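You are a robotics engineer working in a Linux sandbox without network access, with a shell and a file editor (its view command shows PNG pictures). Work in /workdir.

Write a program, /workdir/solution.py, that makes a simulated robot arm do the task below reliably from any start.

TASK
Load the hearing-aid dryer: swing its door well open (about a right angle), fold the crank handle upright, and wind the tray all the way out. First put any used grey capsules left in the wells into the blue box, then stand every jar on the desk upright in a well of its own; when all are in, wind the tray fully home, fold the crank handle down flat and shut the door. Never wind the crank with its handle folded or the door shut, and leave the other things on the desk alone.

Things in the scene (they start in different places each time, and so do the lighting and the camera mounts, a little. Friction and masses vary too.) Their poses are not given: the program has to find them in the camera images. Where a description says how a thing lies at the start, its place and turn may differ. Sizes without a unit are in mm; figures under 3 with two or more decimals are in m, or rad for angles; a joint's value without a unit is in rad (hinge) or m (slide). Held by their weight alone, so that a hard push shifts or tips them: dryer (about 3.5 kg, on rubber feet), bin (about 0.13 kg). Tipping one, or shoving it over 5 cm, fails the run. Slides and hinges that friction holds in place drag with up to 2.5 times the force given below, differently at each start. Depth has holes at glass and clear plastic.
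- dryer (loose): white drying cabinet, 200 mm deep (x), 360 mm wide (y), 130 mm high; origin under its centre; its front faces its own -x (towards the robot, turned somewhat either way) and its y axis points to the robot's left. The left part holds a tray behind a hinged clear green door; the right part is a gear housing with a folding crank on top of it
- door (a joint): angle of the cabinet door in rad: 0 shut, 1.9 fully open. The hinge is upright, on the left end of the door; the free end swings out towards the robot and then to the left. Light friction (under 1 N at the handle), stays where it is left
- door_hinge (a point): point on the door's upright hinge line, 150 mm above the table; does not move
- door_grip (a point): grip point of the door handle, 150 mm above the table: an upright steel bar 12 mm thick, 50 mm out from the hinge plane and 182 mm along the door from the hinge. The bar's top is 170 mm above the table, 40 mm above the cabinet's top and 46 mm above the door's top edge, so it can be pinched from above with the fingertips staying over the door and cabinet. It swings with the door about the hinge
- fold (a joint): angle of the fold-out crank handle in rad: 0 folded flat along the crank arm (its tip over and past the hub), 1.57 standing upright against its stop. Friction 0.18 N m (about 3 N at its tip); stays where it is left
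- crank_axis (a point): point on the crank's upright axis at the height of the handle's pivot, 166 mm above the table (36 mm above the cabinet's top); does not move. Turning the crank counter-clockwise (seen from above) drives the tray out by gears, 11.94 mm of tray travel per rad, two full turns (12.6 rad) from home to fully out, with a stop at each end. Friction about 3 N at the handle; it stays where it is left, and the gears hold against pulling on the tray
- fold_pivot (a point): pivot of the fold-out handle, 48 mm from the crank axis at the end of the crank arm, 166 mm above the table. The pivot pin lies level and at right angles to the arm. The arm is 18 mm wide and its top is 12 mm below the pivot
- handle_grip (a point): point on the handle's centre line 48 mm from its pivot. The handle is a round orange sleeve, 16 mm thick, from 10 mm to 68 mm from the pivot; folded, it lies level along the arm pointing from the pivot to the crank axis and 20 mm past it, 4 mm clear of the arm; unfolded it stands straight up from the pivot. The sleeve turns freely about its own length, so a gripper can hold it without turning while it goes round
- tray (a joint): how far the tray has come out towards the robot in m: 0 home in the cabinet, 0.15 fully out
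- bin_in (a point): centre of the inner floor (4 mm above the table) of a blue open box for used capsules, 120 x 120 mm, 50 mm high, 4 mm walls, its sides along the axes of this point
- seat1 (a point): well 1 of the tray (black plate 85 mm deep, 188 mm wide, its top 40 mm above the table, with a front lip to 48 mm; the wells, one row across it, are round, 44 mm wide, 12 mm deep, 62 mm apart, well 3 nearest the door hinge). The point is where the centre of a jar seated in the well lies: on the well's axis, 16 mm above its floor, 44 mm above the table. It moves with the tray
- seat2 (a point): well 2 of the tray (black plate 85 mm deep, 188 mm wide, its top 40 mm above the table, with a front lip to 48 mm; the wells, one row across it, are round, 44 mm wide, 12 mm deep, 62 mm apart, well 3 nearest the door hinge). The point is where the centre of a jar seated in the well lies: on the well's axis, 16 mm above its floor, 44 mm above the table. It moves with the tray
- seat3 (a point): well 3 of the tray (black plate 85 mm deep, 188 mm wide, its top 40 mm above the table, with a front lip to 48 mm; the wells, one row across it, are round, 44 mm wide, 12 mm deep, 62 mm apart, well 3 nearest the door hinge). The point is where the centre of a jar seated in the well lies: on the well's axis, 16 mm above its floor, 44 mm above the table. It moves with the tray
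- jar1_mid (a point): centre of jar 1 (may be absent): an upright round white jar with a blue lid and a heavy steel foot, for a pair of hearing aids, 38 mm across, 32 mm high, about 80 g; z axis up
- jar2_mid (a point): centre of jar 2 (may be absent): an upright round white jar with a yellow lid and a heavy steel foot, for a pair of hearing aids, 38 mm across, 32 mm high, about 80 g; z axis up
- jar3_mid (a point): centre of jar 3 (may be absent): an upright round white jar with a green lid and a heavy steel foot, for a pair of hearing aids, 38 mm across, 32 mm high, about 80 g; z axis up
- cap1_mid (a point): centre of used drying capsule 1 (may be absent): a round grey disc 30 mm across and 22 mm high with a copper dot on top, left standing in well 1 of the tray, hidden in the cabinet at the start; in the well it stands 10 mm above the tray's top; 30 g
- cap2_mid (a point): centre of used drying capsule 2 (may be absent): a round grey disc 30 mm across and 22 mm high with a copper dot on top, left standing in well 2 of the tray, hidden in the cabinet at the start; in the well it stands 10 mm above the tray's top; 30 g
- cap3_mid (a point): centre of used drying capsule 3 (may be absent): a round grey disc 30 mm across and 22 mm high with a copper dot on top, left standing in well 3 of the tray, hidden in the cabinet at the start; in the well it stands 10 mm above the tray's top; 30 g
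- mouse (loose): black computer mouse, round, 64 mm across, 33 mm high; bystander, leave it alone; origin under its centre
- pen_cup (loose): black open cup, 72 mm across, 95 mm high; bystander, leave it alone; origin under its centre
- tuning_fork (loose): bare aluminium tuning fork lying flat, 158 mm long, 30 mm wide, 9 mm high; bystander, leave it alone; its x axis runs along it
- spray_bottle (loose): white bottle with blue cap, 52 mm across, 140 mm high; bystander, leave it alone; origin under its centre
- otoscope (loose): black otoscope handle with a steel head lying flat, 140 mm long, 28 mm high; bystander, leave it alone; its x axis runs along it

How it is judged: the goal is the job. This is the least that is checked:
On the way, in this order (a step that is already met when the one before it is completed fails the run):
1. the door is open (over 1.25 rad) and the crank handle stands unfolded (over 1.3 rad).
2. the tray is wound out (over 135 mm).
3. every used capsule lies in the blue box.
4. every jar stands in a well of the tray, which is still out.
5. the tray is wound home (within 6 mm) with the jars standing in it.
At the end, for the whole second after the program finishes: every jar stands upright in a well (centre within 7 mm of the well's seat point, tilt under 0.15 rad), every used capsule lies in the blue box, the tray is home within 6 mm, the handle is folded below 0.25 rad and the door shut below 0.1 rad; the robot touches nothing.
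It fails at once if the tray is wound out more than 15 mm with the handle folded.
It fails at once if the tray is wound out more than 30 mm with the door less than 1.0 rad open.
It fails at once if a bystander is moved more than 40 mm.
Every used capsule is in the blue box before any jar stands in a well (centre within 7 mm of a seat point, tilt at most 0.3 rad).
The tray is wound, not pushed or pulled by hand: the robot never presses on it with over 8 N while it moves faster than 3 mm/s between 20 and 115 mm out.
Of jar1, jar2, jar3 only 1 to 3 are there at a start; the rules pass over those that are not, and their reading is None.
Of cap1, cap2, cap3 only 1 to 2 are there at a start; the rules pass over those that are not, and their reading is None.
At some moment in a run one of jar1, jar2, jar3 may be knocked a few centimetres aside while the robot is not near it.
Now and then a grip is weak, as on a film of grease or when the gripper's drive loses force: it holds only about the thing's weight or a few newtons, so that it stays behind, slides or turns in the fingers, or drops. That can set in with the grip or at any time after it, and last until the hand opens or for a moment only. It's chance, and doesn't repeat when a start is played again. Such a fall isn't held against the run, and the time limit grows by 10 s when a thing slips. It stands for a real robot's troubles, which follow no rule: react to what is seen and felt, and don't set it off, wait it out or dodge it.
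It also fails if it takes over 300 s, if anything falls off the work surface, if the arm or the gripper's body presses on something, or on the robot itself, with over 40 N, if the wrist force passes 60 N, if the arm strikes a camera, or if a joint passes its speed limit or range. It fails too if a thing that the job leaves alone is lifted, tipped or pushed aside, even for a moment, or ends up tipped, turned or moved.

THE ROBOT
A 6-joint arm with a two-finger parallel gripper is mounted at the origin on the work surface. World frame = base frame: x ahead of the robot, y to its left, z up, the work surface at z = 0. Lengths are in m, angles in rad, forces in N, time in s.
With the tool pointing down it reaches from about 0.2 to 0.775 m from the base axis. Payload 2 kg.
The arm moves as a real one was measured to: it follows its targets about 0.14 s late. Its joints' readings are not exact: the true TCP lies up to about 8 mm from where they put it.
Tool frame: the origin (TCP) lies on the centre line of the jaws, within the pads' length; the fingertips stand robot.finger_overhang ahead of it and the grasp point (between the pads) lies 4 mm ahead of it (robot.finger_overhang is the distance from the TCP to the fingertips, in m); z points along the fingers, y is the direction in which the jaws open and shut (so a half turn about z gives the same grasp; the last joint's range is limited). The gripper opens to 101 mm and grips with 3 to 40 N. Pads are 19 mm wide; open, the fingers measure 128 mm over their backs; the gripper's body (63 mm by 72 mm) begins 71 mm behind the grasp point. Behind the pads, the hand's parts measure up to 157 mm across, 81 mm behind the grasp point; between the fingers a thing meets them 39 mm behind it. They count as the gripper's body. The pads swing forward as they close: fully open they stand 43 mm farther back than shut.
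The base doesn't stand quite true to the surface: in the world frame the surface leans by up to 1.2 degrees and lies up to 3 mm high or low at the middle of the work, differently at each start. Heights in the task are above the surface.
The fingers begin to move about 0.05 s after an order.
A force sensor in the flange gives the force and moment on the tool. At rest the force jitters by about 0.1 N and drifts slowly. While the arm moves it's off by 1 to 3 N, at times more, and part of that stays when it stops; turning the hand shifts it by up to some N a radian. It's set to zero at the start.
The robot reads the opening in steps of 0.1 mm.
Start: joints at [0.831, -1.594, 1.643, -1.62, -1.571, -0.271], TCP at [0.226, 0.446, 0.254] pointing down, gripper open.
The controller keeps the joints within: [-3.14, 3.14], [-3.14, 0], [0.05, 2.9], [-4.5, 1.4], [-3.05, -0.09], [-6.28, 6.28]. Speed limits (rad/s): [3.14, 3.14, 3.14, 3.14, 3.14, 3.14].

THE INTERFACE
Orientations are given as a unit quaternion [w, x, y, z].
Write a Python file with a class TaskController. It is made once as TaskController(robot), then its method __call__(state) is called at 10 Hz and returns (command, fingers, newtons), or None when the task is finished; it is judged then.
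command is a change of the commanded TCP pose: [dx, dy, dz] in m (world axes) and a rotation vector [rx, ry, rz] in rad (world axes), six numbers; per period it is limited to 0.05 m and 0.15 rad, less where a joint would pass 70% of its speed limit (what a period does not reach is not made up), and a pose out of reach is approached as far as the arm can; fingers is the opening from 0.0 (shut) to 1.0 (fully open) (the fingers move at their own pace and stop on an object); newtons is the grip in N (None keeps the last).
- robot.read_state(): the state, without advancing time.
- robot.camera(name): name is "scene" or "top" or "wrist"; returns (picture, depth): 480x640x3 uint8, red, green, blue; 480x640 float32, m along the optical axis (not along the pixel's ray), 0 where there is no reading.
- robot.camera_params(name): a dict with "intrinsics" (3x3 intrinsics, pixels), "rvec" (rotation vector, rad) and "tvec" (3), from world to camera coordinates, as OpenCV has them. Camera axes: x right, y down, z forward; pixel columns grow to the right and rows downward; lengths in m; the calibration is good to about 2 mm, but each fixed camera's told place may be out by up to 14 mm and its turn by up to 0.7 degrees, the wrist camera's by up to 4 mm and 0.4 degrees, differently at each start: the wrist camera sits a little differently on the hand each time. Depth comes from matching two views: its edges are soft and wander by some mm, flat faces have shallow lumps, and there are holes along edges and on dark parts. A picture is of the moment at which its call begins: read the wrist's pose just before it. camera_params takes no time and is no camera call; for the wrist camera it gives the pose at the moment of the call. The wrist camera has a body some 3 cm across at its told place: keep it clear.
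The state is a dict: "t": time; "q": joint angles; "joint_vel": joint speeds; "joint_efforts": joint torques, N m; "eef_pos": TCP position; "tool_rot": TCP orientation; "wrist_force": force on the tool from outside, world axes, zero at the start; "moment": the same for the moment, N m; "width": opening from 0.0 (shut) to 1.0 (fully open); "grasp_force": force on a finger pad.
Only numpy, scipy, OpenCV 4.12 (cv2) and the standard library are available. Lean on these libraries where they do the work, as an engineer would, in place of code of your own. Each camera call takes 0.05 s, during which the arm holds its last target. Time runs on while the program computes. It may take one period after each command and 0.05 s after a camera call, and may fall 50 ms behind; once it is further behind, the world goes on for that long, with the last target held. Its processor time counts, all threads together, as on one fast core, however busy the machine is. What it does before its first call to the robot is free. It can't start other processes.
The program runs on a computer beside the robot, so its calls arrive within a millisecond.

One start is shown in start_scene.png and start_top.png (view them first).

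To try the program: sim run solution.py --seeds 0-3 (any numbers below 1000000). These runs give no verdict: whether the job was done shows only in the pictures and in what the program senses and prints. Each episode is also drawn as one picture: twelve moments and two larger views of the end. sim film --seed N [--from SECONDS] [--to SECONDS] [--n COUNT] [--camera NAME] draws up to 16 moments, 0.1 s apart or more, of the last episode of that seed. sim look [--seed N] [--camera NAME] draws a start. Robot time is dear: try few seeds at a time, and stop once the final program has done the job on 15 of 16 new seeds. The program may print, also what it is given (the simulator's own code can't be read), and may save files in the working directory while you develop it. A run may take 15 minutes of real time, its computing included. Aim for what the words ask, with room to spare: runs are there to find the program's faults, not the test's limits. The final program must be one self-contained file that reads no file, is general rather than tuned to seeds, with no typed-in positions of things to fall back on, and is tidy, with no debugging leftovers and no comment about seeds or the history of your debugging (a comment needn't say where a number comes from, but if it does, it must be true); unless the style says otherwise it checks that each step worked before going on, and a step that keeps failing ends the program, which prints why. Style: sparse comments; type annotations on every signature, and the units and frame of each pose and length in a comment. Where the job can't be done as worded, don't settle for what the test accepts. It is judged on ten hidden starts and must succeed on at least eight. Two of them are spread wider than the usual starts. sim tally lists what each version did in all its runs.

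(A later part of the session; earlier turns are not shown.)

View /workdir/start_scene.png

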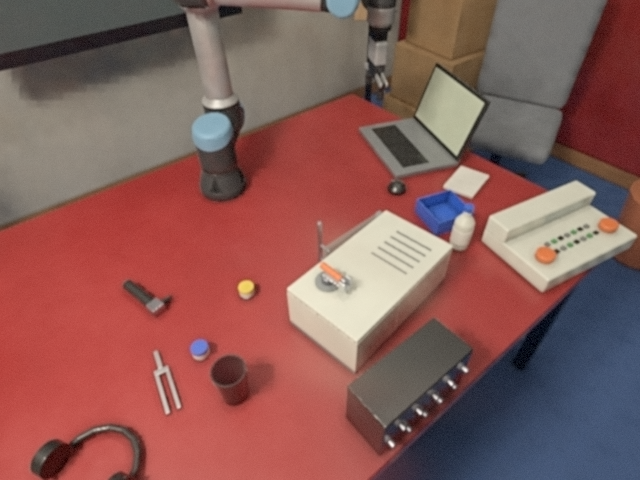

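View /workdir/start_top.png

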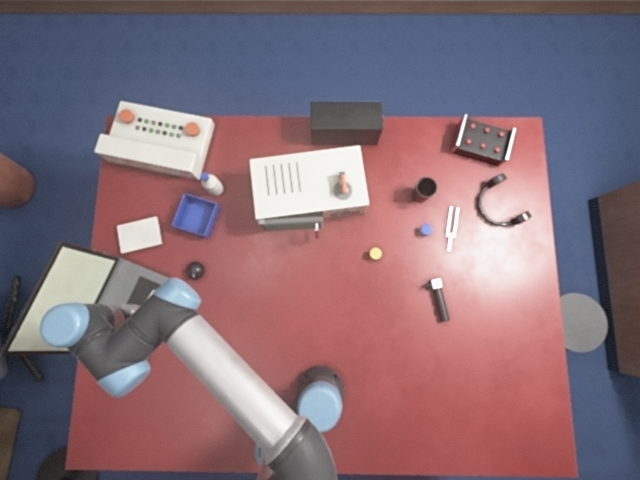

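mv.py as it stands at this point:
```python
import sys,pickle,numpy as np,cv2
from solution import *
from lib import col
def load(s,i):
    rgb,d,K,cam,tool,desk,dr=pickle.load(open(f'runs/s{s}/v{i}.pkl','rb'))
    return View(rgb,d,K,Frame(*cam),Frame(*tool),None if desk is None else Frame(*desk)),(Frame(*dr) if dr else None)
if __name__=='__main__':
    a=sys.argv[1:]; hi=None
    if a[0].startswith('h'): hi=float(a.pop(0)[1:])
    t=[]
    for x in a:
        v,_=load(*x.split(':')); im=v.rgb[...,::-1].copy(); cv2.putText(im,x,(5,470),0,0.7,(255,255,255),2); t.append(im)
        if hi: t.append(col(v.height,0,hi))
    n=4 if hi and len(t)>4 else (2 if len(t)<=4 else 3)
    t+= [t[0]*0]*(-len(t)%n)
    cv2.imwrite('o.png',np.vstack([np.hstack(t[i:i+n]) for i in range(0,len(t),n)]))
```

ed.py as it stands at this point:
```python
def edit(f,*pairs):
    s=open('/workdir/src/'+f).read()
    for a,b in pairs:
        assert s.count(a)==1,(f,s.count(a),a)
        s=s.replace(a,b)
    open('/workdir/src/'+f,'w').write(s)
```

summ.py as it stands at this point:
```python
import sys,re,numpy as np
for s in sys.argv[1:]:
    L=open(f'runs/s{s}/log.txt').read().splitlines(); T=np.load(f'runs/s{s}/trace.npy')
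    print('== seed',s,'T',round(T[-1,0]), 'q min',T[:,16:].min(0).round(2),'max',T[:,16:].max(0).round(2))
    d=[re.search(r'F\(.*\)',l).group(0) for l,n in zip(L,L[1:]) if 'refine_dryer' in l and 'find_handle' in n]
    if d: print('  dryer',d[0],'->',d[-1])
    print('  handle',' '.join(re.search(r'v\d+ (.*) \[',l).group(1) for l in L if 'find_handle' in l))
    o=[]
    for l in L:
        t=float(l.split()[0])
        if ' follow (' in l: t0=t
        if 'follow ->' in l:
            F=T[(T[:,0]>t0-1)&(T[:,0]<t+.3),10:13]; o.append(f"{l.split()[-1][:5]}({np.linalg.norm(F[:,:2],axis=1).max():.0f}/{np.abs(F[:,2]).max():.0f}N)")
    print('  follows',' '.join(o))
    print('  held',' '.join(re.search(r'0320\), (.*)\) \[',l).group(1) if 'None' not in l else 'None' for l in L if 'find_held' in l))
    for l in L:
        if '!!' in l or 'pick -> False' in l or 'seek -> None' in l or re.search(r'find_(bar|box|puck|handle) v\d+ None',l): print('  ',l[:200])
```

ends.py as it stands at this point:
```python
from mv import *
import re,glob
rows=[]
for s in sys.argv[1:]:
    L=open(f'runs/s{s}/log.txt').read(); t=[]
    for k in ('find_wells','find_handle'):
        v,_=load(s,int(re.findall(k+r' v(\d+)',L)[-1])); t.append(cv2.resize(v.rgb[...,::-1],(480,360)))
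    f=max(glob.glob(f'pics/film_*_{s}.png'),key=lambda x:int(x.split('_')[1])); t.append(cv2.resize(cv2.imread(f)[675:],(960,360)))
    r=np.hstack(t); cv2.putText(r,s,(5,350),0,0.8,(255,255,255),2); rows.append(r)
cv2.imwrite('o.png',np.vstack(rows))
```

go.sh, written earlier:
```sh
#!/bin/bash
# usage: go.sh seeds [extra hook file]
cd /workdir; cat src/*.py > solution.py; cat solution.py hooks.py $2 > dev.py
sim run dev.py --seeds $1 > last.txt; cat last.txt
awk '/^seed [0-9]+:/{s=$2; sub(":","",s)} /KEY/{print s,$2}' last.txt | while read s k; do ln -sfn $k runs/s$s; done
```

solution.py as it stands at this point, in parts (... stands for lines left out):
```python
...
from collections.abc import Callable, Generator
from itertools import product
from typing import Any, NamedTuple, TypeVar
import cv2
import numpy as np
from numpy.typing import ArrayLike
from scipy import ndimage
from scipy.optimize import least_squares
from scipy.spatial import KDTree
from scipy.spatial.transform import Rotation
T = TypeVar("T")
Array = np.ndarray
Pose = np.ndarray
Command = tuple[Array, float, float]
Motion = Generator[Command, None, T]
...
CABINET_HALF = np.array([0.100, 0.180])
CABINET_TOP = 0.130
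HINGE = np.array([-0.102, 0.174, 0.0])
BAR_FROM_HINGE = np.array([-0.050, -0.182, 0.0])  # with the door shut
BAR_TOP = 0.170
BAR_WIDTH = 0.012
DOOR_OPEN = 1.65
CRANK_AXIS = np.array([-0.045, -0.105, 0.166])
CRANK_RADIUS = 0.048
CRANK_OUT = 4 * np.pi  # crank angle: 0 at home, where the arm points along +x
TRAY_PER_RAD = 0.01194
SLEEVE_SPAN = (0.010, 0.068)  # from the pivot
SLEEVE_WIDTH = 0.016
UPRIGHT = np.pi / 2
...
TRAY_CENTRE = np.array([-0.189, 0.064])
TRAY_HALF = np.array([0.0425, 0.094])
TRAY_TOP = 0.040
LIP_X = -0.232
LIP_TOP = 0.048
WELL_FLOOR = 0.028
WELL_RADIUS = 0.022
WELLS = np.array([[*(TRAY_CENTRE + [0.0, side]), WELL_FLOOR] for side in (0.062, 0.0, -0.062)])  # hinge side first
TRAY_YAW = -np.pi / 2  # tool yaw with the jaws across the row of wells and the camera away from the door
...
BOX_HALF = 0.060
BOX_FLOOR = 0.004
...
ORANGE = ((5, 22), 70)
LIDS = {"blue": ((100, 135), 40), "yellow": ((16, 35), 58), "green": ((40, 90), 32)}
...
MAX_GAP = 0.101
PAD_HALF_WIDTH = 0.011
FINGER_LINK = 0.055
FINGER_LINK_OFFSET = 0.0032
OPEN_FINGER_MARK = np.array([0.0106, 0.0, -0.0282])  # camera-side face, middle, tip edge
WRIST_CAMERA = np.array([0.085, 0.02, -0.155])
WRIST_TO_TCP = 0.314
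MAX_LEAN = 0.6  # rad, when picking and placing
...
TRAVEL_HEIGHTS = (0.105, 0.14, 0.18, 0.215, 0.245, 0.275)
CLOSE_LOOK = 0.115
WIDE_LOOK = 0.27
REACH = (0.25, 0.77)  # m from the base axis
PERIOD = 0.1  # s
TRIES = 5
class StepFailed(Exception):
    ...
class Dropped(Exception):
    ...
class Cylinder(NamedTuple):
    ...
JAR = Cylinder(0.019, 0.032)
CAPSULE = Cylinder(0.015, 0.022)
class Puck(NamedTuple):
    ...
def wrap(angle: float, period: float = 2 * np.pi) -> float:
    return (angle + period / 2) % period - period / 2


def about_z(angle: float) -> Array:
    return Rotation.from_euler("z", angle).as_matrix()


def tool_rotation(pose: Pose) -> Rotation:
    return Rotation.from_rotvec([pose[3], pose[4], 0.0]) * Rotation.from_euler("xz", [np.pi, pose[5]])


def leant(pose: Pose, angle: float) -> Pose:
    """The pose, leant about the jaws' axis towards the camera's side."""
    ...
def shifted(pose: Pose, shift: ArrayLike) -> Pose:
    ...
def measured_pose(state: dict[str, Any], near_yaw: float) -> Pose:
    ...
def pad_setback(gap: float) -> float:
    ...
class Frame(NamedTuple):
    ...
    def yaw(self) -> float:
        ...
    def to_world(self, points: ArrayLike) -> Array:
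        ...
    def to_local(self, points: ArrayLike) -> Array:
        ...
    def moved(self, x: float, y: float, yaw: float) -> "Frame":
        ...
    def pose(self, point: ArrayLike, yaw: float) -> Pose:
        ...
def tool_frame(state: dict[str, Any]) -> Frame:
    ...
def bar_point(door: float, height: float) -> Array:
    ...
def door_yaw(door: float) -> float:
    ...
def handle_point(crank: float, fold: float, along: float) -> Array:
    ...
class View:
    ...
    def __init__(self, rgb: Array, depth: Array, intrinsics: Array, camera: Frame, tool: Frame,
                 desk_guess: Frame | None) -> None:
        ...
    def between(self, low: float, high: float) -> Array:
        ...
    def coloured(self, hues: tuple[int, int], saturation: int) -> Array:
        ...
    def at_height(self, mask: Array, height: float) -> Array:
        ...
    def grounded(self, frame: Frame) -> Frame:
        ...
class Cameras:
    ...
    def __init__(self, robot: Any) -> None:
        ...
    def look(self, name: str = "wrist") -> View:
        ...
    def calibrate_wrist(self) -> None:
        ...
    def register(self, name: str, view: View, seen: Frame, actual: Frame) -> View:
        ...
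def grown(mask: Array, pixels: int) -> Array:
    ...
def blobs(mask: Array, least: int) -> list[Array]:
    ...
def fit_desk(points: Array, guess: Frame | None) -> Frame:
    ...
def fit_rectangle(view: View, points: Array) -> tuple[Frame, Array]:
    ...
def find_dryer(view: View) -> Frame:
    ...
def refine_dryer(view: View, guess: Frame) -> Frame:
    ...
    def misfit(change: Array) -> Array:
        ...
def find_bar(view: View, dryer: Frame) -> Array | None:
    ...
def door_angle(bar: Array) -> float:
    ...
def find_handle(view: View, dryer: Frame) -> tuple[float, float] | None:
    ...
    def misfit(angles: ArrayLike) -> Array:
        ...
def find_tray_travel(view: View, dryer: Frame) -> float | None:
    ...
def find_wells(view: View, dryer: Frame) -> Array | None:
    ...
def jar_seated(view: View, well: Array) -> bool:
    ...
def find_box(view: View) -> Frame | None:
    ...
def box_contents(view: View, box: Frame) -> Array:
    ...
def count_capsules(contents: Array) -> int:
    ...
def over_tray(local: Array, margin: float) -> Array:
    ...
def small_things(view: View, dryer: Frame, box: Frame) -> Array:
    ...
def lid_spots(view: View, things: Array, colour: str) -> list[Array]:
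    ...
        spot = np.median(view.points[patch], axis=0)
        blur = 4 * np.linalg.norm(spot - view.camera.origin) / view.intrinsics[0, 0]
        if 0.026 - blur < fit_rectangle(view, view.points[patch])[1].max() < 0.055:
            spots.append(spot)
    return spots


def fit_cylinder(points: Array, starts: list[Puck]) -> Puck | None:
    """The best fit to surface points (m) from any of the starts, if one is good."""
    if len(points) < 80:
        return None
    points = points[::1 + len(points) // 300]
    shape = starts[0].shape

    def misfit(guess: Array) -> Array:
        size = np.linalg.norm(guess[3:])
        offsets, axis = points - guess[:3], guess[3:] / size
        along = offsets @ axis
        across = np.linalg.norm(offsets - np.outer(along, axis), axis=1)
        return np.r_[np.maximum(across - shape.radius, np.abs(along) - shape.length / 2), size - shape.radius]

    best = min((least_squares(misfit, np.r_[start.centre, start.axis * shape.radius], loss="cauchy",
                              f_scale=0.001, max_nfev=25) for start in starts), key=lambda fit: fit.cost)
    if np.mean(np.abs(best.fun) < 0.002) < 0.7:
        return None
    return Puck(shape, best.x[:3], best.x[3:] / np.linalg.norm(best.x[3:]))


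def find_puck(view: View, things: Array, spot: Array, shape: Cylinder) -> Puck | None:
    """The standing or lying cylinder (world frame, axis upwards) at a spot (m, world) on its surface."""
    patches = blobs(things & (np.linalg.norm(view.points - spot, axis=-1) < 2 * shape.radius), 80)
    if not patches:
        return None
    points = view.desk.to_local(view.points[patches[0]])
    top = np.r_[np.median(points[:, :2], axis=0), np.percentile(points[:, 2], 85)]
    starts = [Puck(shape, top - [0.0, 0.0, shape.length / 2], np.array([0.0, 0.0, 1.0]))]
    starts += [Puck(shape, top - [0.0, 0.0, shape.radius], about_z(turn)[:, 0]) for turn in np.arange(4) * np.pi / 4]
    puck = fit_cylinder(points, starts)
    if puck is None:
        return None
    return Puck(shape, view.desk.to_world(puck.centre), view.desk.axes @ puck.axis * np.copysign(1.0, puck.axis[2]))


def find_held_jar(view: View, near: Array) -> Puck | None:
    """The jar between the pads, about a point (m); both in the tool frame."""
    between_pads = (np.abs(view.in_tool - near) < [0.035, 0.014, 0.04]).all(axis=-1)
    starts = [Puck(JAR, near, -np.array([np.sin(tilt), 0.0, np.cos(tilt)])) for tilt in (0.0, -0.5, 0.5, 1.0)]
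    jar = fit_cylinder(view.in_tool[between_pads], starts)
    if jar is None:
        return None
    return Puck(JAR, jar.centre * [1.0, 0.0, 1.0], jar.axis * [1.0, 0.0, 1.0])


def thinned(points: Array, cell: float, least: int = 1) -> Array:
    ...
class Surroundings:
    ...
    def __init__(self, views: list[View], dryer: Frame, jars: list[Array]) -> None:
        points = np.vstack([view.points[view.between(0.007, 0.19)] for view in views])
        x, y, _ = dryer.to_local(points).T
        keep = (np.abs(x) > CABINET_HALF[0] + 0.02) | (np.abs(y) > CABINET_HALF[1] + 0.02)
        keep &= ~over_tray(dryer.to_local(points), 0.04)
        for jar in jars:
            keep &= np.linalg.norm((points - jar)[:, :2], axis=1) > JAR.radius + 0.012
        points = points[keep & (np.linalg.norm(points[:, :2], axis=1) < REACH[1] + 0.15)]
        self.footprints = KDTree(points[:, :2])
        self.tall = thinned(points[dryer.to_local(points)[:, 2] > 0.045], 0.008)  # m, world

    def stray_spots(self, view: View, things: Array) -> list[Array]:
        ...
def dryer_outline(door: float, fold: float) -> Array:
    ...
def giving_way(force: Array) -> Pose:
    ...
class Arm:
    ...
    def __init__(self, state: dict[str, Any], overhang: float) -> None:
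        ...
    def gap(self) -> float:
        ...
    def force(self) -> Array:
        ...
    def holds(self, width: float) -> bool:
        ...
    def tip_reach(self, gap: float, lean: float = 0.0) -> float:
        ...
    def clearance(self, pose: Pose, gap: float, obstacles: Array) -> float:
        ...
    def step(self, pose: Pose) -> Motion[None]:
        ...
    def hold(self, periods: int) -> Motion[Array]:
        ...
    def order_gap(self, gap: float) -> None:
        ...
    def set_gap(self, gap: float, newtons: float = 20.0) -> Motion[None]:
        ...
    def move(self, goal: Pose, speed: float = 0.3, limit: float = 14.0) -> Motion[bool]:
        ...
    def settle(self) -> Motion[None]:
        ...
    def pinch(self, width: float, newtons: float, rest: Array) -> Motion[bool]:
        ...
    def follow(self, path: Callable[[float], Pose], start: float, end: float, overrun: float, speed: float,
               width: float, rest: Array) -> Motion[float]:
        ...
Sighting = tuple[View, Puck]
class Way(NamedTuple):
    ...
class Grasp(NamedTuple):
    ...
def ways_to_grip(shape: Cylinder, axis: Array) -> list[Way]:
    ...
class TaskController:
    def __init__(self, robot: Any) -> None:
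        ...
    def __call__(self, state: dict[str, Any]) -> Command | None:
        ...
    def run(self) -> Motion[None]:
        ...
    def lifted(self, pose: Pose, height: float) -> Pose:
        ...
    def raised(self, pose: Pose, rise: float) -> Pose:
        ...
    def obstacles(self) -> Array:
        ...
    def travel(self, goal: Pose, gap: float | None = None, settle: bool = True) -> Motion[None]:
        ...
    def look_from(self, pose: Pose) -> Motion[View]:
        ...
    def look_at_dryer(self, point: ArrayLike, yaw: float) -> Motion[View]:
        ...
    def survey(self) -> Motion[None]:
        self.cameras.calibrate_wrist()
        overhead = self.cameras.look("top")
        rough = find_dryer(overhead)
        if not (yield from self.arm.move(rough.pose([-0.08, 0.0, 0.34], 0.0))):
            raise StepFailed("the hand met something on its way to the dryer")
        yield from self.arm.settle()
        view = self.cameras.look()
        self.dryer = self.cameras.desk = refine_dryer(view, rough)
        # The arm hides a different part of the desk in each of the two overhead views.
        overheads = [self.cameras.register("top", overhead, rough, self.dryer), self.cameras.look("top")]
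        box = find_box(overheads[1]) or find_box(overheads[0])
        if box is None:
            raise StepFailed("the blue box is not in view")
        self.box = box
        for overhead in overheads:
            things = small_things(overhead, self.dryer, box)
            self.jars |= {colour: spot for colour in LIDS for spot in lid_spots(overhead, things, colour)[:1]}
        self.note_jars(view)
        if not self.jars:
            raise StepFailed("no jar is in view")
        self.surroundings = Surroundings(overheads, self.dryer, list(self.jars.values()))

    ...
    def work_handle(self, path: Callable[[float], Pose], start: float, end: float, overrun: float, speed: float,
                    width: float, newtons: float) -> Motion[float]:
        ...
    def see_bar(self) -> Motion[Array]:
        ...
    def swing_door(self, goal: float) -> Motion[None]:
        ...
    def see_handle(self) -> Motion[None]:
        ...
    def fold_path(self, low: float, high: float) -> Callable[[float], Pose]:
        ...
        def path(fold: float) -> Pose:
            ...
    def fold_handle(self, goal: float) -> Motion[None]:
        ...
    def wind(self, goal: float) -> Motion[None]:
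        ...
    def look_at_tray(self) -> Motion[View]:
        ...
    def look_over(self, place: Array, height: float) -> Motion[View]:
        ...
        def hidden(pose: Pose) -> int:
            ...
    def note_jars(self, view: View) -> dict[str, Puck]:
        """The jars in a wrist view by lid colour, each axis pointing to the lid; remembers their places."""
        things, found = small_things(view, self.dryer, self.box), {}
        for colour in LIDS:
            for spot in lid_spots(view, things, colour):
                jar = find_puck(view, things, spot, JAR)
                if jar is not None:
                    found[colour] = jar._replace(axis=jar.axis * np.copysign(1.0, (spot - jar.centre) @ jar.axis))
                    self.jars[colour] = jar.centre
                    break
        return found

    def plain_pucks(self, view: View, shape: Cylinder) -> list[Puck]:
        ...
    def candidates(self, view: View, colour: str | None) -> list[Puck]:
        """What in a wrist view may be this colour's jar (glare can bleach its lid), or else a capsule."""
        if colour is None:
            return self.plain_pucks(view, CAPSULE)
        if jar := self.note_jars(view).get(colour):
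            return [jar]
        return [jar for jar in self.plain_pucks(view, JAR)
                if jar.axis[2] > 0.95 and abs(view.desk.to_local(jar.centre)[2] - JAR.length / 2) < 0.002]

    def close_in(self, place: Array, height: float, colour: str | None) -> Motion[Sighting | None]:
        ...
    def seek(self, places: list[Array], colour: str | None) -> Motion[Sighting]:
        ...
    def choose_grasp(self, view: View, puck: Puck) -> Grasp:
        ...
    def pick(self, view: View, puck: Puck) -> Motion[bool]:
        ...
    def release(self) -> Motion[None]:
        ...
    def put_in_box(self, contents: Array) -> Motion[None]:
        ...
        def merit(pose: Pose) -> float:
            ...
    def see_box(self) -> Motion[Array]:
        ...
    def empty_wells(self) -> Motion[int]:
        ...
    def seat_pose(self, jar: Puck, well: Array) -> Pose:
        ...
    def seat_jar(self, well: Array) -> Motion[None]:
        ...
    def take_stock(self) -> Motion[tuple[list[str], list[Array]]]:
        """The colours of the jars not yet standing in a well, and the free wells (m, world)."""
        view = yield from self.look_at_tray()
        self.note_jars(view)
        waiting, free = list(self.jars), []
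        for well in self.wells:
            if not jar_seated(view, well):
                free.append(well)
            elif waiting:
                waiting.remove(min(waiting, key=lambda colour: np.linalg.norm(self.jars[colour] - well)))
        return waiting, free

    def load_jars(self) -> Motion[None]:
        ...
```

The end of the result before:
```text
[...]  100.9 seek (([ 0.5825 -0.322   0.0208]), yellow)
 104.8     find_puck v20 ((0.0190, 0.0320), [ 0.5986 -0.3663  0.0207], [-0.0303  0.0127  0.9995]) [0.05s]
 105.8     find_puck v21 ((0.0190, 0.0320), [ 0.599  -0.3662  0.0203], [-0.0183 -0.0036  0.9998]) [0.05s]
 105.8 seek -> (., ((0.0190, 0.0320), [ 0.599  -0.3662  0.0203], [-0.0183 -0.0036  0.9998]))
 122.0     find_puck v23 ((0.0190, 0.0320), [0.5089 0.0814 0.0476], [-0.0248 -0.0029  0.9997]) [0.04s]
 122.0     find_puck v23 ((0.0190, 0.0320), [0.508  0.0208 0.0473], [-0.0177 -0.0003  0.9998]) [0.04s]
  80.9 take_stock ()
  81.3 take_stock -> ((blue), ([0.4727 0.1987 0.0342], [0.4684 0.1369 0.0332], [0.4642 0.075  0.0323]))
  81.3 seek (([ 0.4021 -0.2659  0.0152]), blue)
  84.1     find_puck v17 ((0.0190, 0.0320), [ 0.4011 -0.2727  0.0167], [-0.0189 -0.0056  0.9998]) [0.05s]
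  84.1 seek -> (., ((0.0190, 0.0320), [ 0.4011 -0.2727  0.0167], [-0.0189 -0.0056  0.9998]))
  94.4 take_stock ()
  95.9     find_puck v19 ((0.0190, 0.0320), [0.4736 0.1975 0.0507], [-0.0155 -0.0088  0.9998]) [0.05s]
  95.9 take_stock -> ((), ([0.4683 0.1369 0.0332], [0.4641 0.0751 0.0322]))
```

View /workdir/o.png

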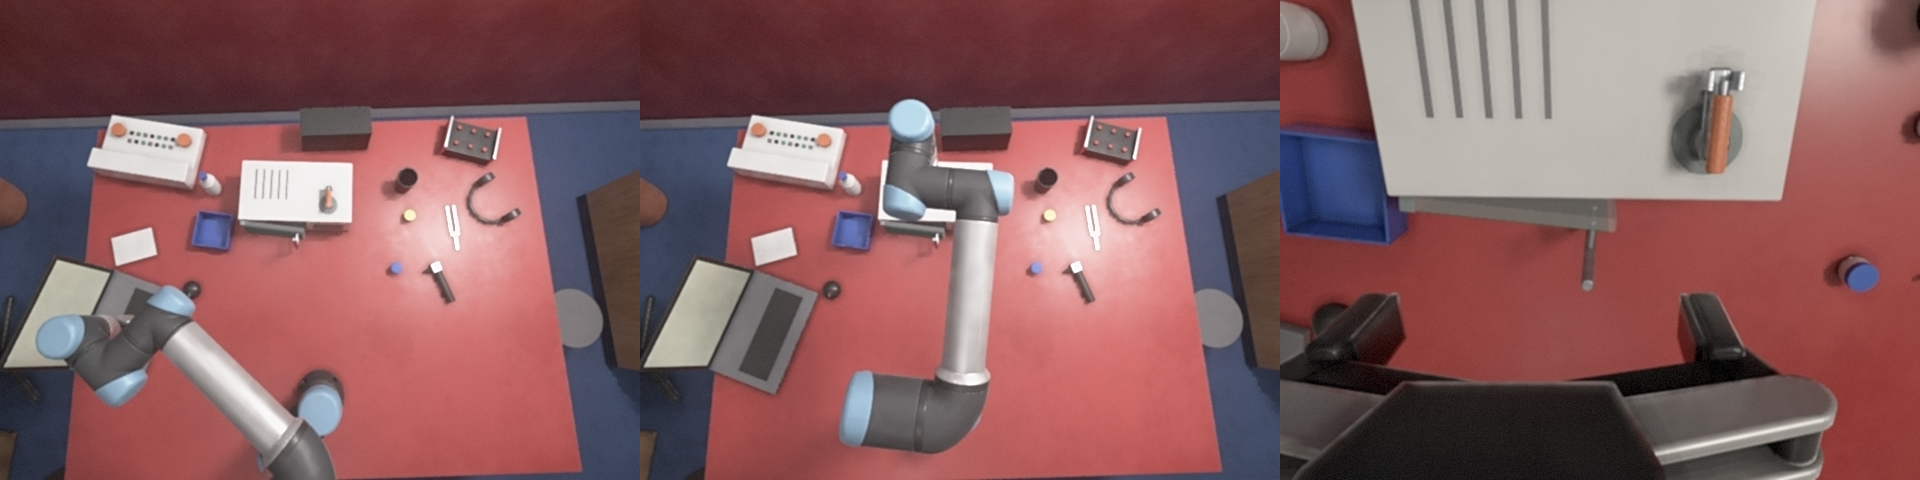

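```bash
cd /workdir; cat > v11.py <<'E'
from mv import *
for s in list(range(6))+list(range(7,14))+[100,101,102,103]:
  for i in ((3,4) if s>=100 else (3,)):
    v,_=load(s,i); d=load(s,6)[1]; b=find_box(v); th=small_things(v,d,b); o=[]
    for p in blobs(th,40):
        sd=fit_rectangle(v,v.points[p])[1]*1000
        if sd.max()<75 and sd.min()>18: o.append(f"{np.median(v.points[p],axis=0)[:2].round(2)}{np.sort(sd).round()} h{np.percentile(v.height[p],70)*1000:.0f}")
    P=v.points[v.between(0.045,0.19)]; Q=v.points[v.between(0.045,0.19)&~grown(v.height>0.2,5)]
    f=lambda P:((P[:,0]>.15)&(P[:,0]<.42)&(abs(P[:,1])<.4)).sum()
    print(s,i,f(P),f(Q),' | '.join(o))
E
python3 v11.py; python3 mv.py h0.07 103:17 103:21
```

View /workdir/o.png

```text
0 3 9 0 [0.42 0.48][53. 56.] h27 | [ 0.57 -0.31][38. 41.] h33 | [0.52 0.58][30. 55.] h15
1 3 2 0 [0.38 0.47][49. 58.] h29 | [ 0.62 -0.33][36. 43.] h33
2 3 12 0 [0.39 0.42][57. 62.] h29 | [ 0.45 -0.28][37. 43.] h32 | [ 0.45 -0.1 ][30. 34.] h31 | [0.5  0.65][33. 37.] h15
3 3 10 0 [ 0.47 -0.28][41. 41.] h32 | [0.38 0.44][28. 53.] h29 | [ 0.56 -0.33][38. 41.] h33 | [ 0.48 -0.16][37. 38.] h33
4 3 11 0 [0.37 0.44][44. 55.] h29 | [ 0.48 -0.2 ][36. 39.] h31 | [ 0.49 -0.33][34. 40.] h31
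5 3 5 0 [0.39 0.46][43. 58.] h29 | [ 0.44 -0.22][35. 40.] h32 | [ 0.39 -0.29][31. 37.] h31 | [0.5  0.59][33. 75.] h15
7 3 9 0 [ 0.41 -0.12][37. 38.] h32 | [ 0.42 -0.3 ][38. 39.] h31 | [0.5  0.63][50. 63.] h15 | [ 0.53 -0.33][33. 41.] h32 | [0.35 0.42][20. 55.] h27 | [0.52 0.58][30. 30.] h15 | [0.47 0.67][19. 35.] h15
8 3 8 0 [0.41 0.43][53. 56.] h28 | [ 0.49 -0.39][40. 43.] h31 | [0.54 0.59][42. 46.] h15 | [0.5  0.64][25. 37.] h15
9 3 15 0 [0.38 0.45][45. 57.] h29 | [ 0.38 -0.2 ][33. 43.] h31 | [ 0.51 -0.41][37. 39.] h32
10 3 5 0 [0.43 0.47][55. 57.] h30 | [ 0.43 -0.19][35. 42.] h33 | [0.49 0.65][27. 56.] h15
11 3 12 0 [0.5  0.62][57. 66.] h15 | [0.38 0.44][27. 55.] h29 | [ 0.48 -0.24][36. 41.] h32
12 3 10 0 [0.42 0.47][54. 57.] h29 | [0.49 0.65][50. 60.] h16 | [ 0.49 -0.28][38. 41.] h31
13 3 16 0 [0.4  0.46][58. 58.] h28 | [ 0.45 -0.28][39. 40.] h30 | [ 0.57 -0.34][39. 40.] h32 | [ 0.47 -0.14][36. 36.] h31
100 3 19 4 [ 0.46 -0.28][36. 42.] h33 | [0.3  0.39][28. 56.] h27 | [ 0.43 -0.21][36. 39.] h31 | [0.5  0.58][28. 47.] h15
100 4 37 2 [0.29 0.4 ][52. 54.] h29 | [0.52 0.59][57. 70.] h14
101 3 1 0 [0.4  0.45][40. 55.] h29 | [ 0.55 -0.28][40. 44.] h31 | [ 0.49 -0.21][35. 39.] h30 | [0.51 0.57][27. 46.] h15 | [0.72 0.31][19. 46.] h33
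101 4 14 0 [0.4  0.46][53. 55.] h29 | [0.5  0.57][57. 57.] h15 | [ 0.55 -0.28][30. 40.] h31 | [0.49 0.64][38. 46.] h15
102 3 13 0 [0.36 0.42][42. 57.] h29 | [0.51 0.58][46. 64.] h15 | [ 0.4  -0.26][37. 39.] h31 | [ 0.58 -0.32][37. 38.] h31
102 4 8 0 [0.36 0.42][56. 59.] h30 | [ 0.58 -0.33][38. 41.] h31 | [ 0.4  -0.26][33. 39.] h32 | [ 0.72 -0.33][18. 43.] h34
103 3 6 0 [0.36 0.42][37. 59.] h29 | [ 0.59 -0.32][37. 39.] h31 | [ 0.42 -0.2 ][33. 38.] h32 | [0.55 0.59][36. 52.] h16 | [0.51 0.58][23. 44.] h15
103 4 23 0 [0.35 0.42][57. 57.] h29 | [0.55 0.6 ][33. 68.] h15
```

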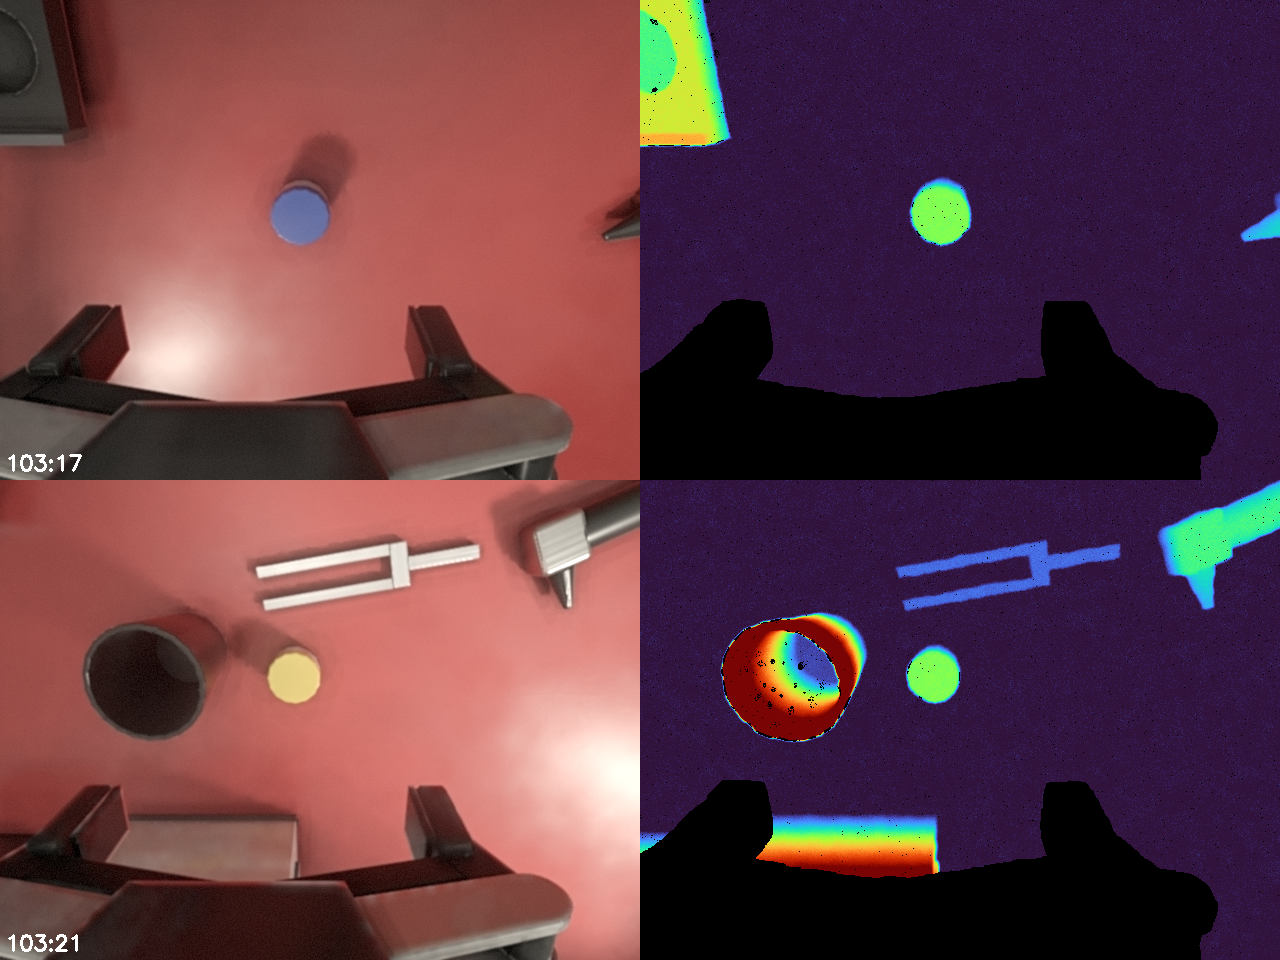

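```bash
cd /workdir; python3 - <<'E'
from ed import edit
edit('c_things.py',
('''    return Puck(JAR, jar.centre * [1.0, 0.0, 1.0], jar.axis * [1.0, 0.0, 1.0])
''','''    to_lid = pointing(jar.axis, sum(start.axis for start in starts))
    return Puck(JAR, jar.centre * [1.0, 0.0, 1.0], to_lid * [1.0, 0.0, 1.0])
'''),
("view.desk.axes @ puck.axis * np.copysign(1.0, puck.axis[2]))","view.desk.axes @ pointing(puck.axis, [0.0, 0.0, 1.0]))"),
('''def fit_cylinder(''','''def jar_sized_spots(view: View, things: Array) -> list[Array]:
    """Middles (m, world) of the masked things that are as wide and high as a jar on the desk."""
    spots = []
    for blob in blobs(things, 40):
        sides, height = fit_rectangle(view, view.points[blob])[1], np.percentile(view.height[blob], 70)
        if np.abs(sides - 2 * JAR.radius).max() < 0.012 and abs(height - JAR.length) < 0.004:
            spots.append(np.median(view.points[blob], axis=0))
    return spots


def fit_cylinder('''),
('''        points = np.vstack([view.points[view.between(0.007, 0.19)] for view in views])
''','''        # Along the arm's outline, and at lone pixels, depth shows things that aren't there.
        points = np.vstack([view.points[view.between(0.007, 0.19) & ~grown(view.height > 0.2, 5)] for view in views])
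        points = points[KDTree(points).query_ball_point(points, 0.01, return_length=True) > 4]
'''),
('''        self.footprints = KDTree''','''        self.footprints = KDTree'''))
edit('a_base.py',('''def tool_rotation''','''def pointing(axis: Array, towards: ArrayLike) -> Array:
    """The axis or its opposite, whichever points more towards a direction."""
    return axis * np.copysign(1.0, axis @ towards)


def tool_rotation'''))
edit('e_task.py',
("jar._replace(axis=jar.axis * np.copysign(1.0, (spot - jar.centre) @ jar.axis))","jar._replace(axis=pointing(jar.axis, spot - jar.centre))"),
('''        for overhead in overheads:
            things = small_things(overhead, self.dryer, box)
            self.jars |= {colour: spot for colour in LIDS for spot in lid_spots(overhead, things, colour)[:1]}
        self.note_jars(view)
        if not self.jars:
            raise StepFailed("no jar is in view")
        self.surroundings = Surroundings(overheads, self.dryer, list(self.jars.values()))
''','''        shapes = [spot for overhead in overheads for spot in self.scan_desk(overhead)]
        self.note_jars(view)
        self.surroundings = Surroundings(overheads, self.dryer, shapes + list(self.jars.values()))
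        yield from self.inspect(shapes)
        if not self.jars:
            raise StepFailed("no jar is in view")

    def scan_desk(self, overhead: View) -> list[Array]:
        """Remembers the lids on the desk in an overhead view; returns all jar-like shapes (m, world)."""
        things = small_things(overhead, self.dryer, self.box) & (overhead.height < TRAY_TOP + 0.004)
        self.jars |= {colour: spot for colour in LIDS for spot in lid_spots(overhead, things, colour)[:1]}
        return jar_sized_spots(overhead, things)

    def inspect(self, shapes: list[Array]) -> Motion[None]:
        """Looks closer at the jar-like shapes (m, world) that aren't known jars: glare can bleach a lid."""
        for shape, height in product(shapes, (CLOSE_LOOK, WIDE_LOOK)):
            if all(np.linalg.norm((jar - shape)[:2]) > 0.03 for jar in self.jars.values()):
                self.note_jars((yield from self.look_over(shape, height)))
'''),
("this colour's jar (glare can bleach its lid), or else a capsule","this colour's jar, even if bleached; without a colour, the capsules"),
('''        self.note_jars(view)
        waiting, free = list(self.jars), []
''','''        self.note_jars(view)
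        if sum(jar_seated(view, well) for well in self.wells) >= len(self.jars):
            yield from self.inspect(self.scan_desk(self.cameras.look("top")))
        waiting, free = list(self.jars), []
'''),
('''"""The colours of the jars not yet standing in a well, and the free wells (m, world)."""''','''"""The colours of the jars not yet standing in a well, and the free wells (m, world).

        Once all known jars are in, the desk is searched once more.
        """'''))
E
cat src/*.py > solution.py; awk 'length>120{print FILENAME":"FNR": "length}' solution.py; time ./go.sh 102-103; python3 summ.py 102 103; grep -E 'inspect|survey' runs/s102/log.txt runs/s103/log.txt; python3 ends.py 102 103
```

View /workdir/o.png

```text
seed 102: ran (177.12 s, 1.82 s of it while the program computed)
  peaks (forces smoothed over 0.04 s; joint_speed as a share of its limit): {'wrist_N': 9.61, 'joint_speed': 0.59}
  printed:
    KEY 174261
    Done: 2 capsule(s) in the box, 2 jar(s) in the shut dryer
seed 103: ran (171.23 s, 1.38 s of it while the program computed)
  peaks (forces smoothed over 0.04 s; joint_speed as a share of its limit): {'wrist_N': 9.64, 'joint_speed': 0.63}
  printed:
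    KEY 282731
    Done: 2 capsule(s) in the box, 2 jar(s) in the shut dryer
seed 102 drawn, picture: /workdir/pics/film_33_102.png
seed 103 drawn, picture: /workdir/pics/film_33_103.png
2 run
== seed 102 T 176 q min [-0.89 -1.78  0.95 -3.1  -1.59 -1.41] max [ 0.83 -1.03  2.4  -1.28 -1.28  3.66]
  dryer F([0.654  0.0588 0.0052],-0.0691) -> F([0.6542 0.0589 0.0052],-0.0688)
  handle (-0.0251, 0.0449) (-0.0216, 0.8260) (-0.0029, 1.5434) (0.0009, 1.5410) (0.0073, 1.5408) (0.0070, 1.5443) (-0.0014, 1.5344) (-0.0114, 0.8243) (-0.0151, -0.0078)
  follows 1.655(5/5N) 0.797(5/8N) 1.569(10/8N) 12.63(7/4N) -0.05(8/4N) 0.771(3/9N) -0.05(4/10N) -0.00(7/4N)
  held [-0.0002 -0.      0.0148], [ 0.0012 -0.     -0.9999] [ 0.0001 -0.      0.0148], [-0.0011 -0.     -1.    ]
== seed 103 T 170 q min [-0.84 -1.8   0.9  -3.29 -1.58 -1.68] max [ 0.83 -1.    2.31 -1.39 -1.07  3.17]
  dryer F([ 0.698  -0.0428  0.0055],0.0085) -> F([ 0.6981 -0.0426  0.0054],0.0073)
  handle (-0.0381, 0.1139) (-0.0596, 0.7952) (-0.0205, 1.5419) (-0.0211, 1.5383) (-0.0169, 1.5424) (-0.0198, 1.5448) (-0.0211, 1.5420) (-0.0657, 0.8135) (-0.0498, -0.0110)
  follows 1.652(5/5N) 0.790(8/6N) 1.583(10/6N) 12.64(9/4N) -0.04(7/3N) 0.776(4/7N) -0.05(6/8N) -0.01(9/4N)
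  held [-0.0001 -0.      0.0152], [ 0.002 -0.    -1.   ] [-0.0009 -0.      0.0149], [ 0.008  0.    -1.   ]
runs/s102/log.txt:   0.0 survey ()
runs/s102/log.txt:   3.3 inspect (([ 0.4009 -0.2634  0.0276], [ 0.5826 -0.3247  0.0301], [ 0.5835 -0.3256  0.0289], [ 0.4002 -0.2635  0.0284]))
runs/s102/log.txt:   6.8 inspect -> None
runs/s102/log.txt:   6.8 survey -> None
runs/s102/log.txt: 122.5 inspect (())
runs/s102/log.txt: 122.5 inspect -> None
runs/s103/log.txt:   0.0 survey ()
runs/s103/log.txt:   3.7 inspect (([ 0.5856 -0.3166  0.034 ], [ 0.4178 -0.2015  0.0311]))
runs/s103/log.txt:   3.7 inspect -> None
runs/s103/log.txt:   3.7 survey -> None
runs/s103/log.txt: 116.1 inspect (())
runs/s103/log.txt: 116.1 inspect -> None

real	2m14.296s
user	0m0.037s
sys	0m0.009s
```

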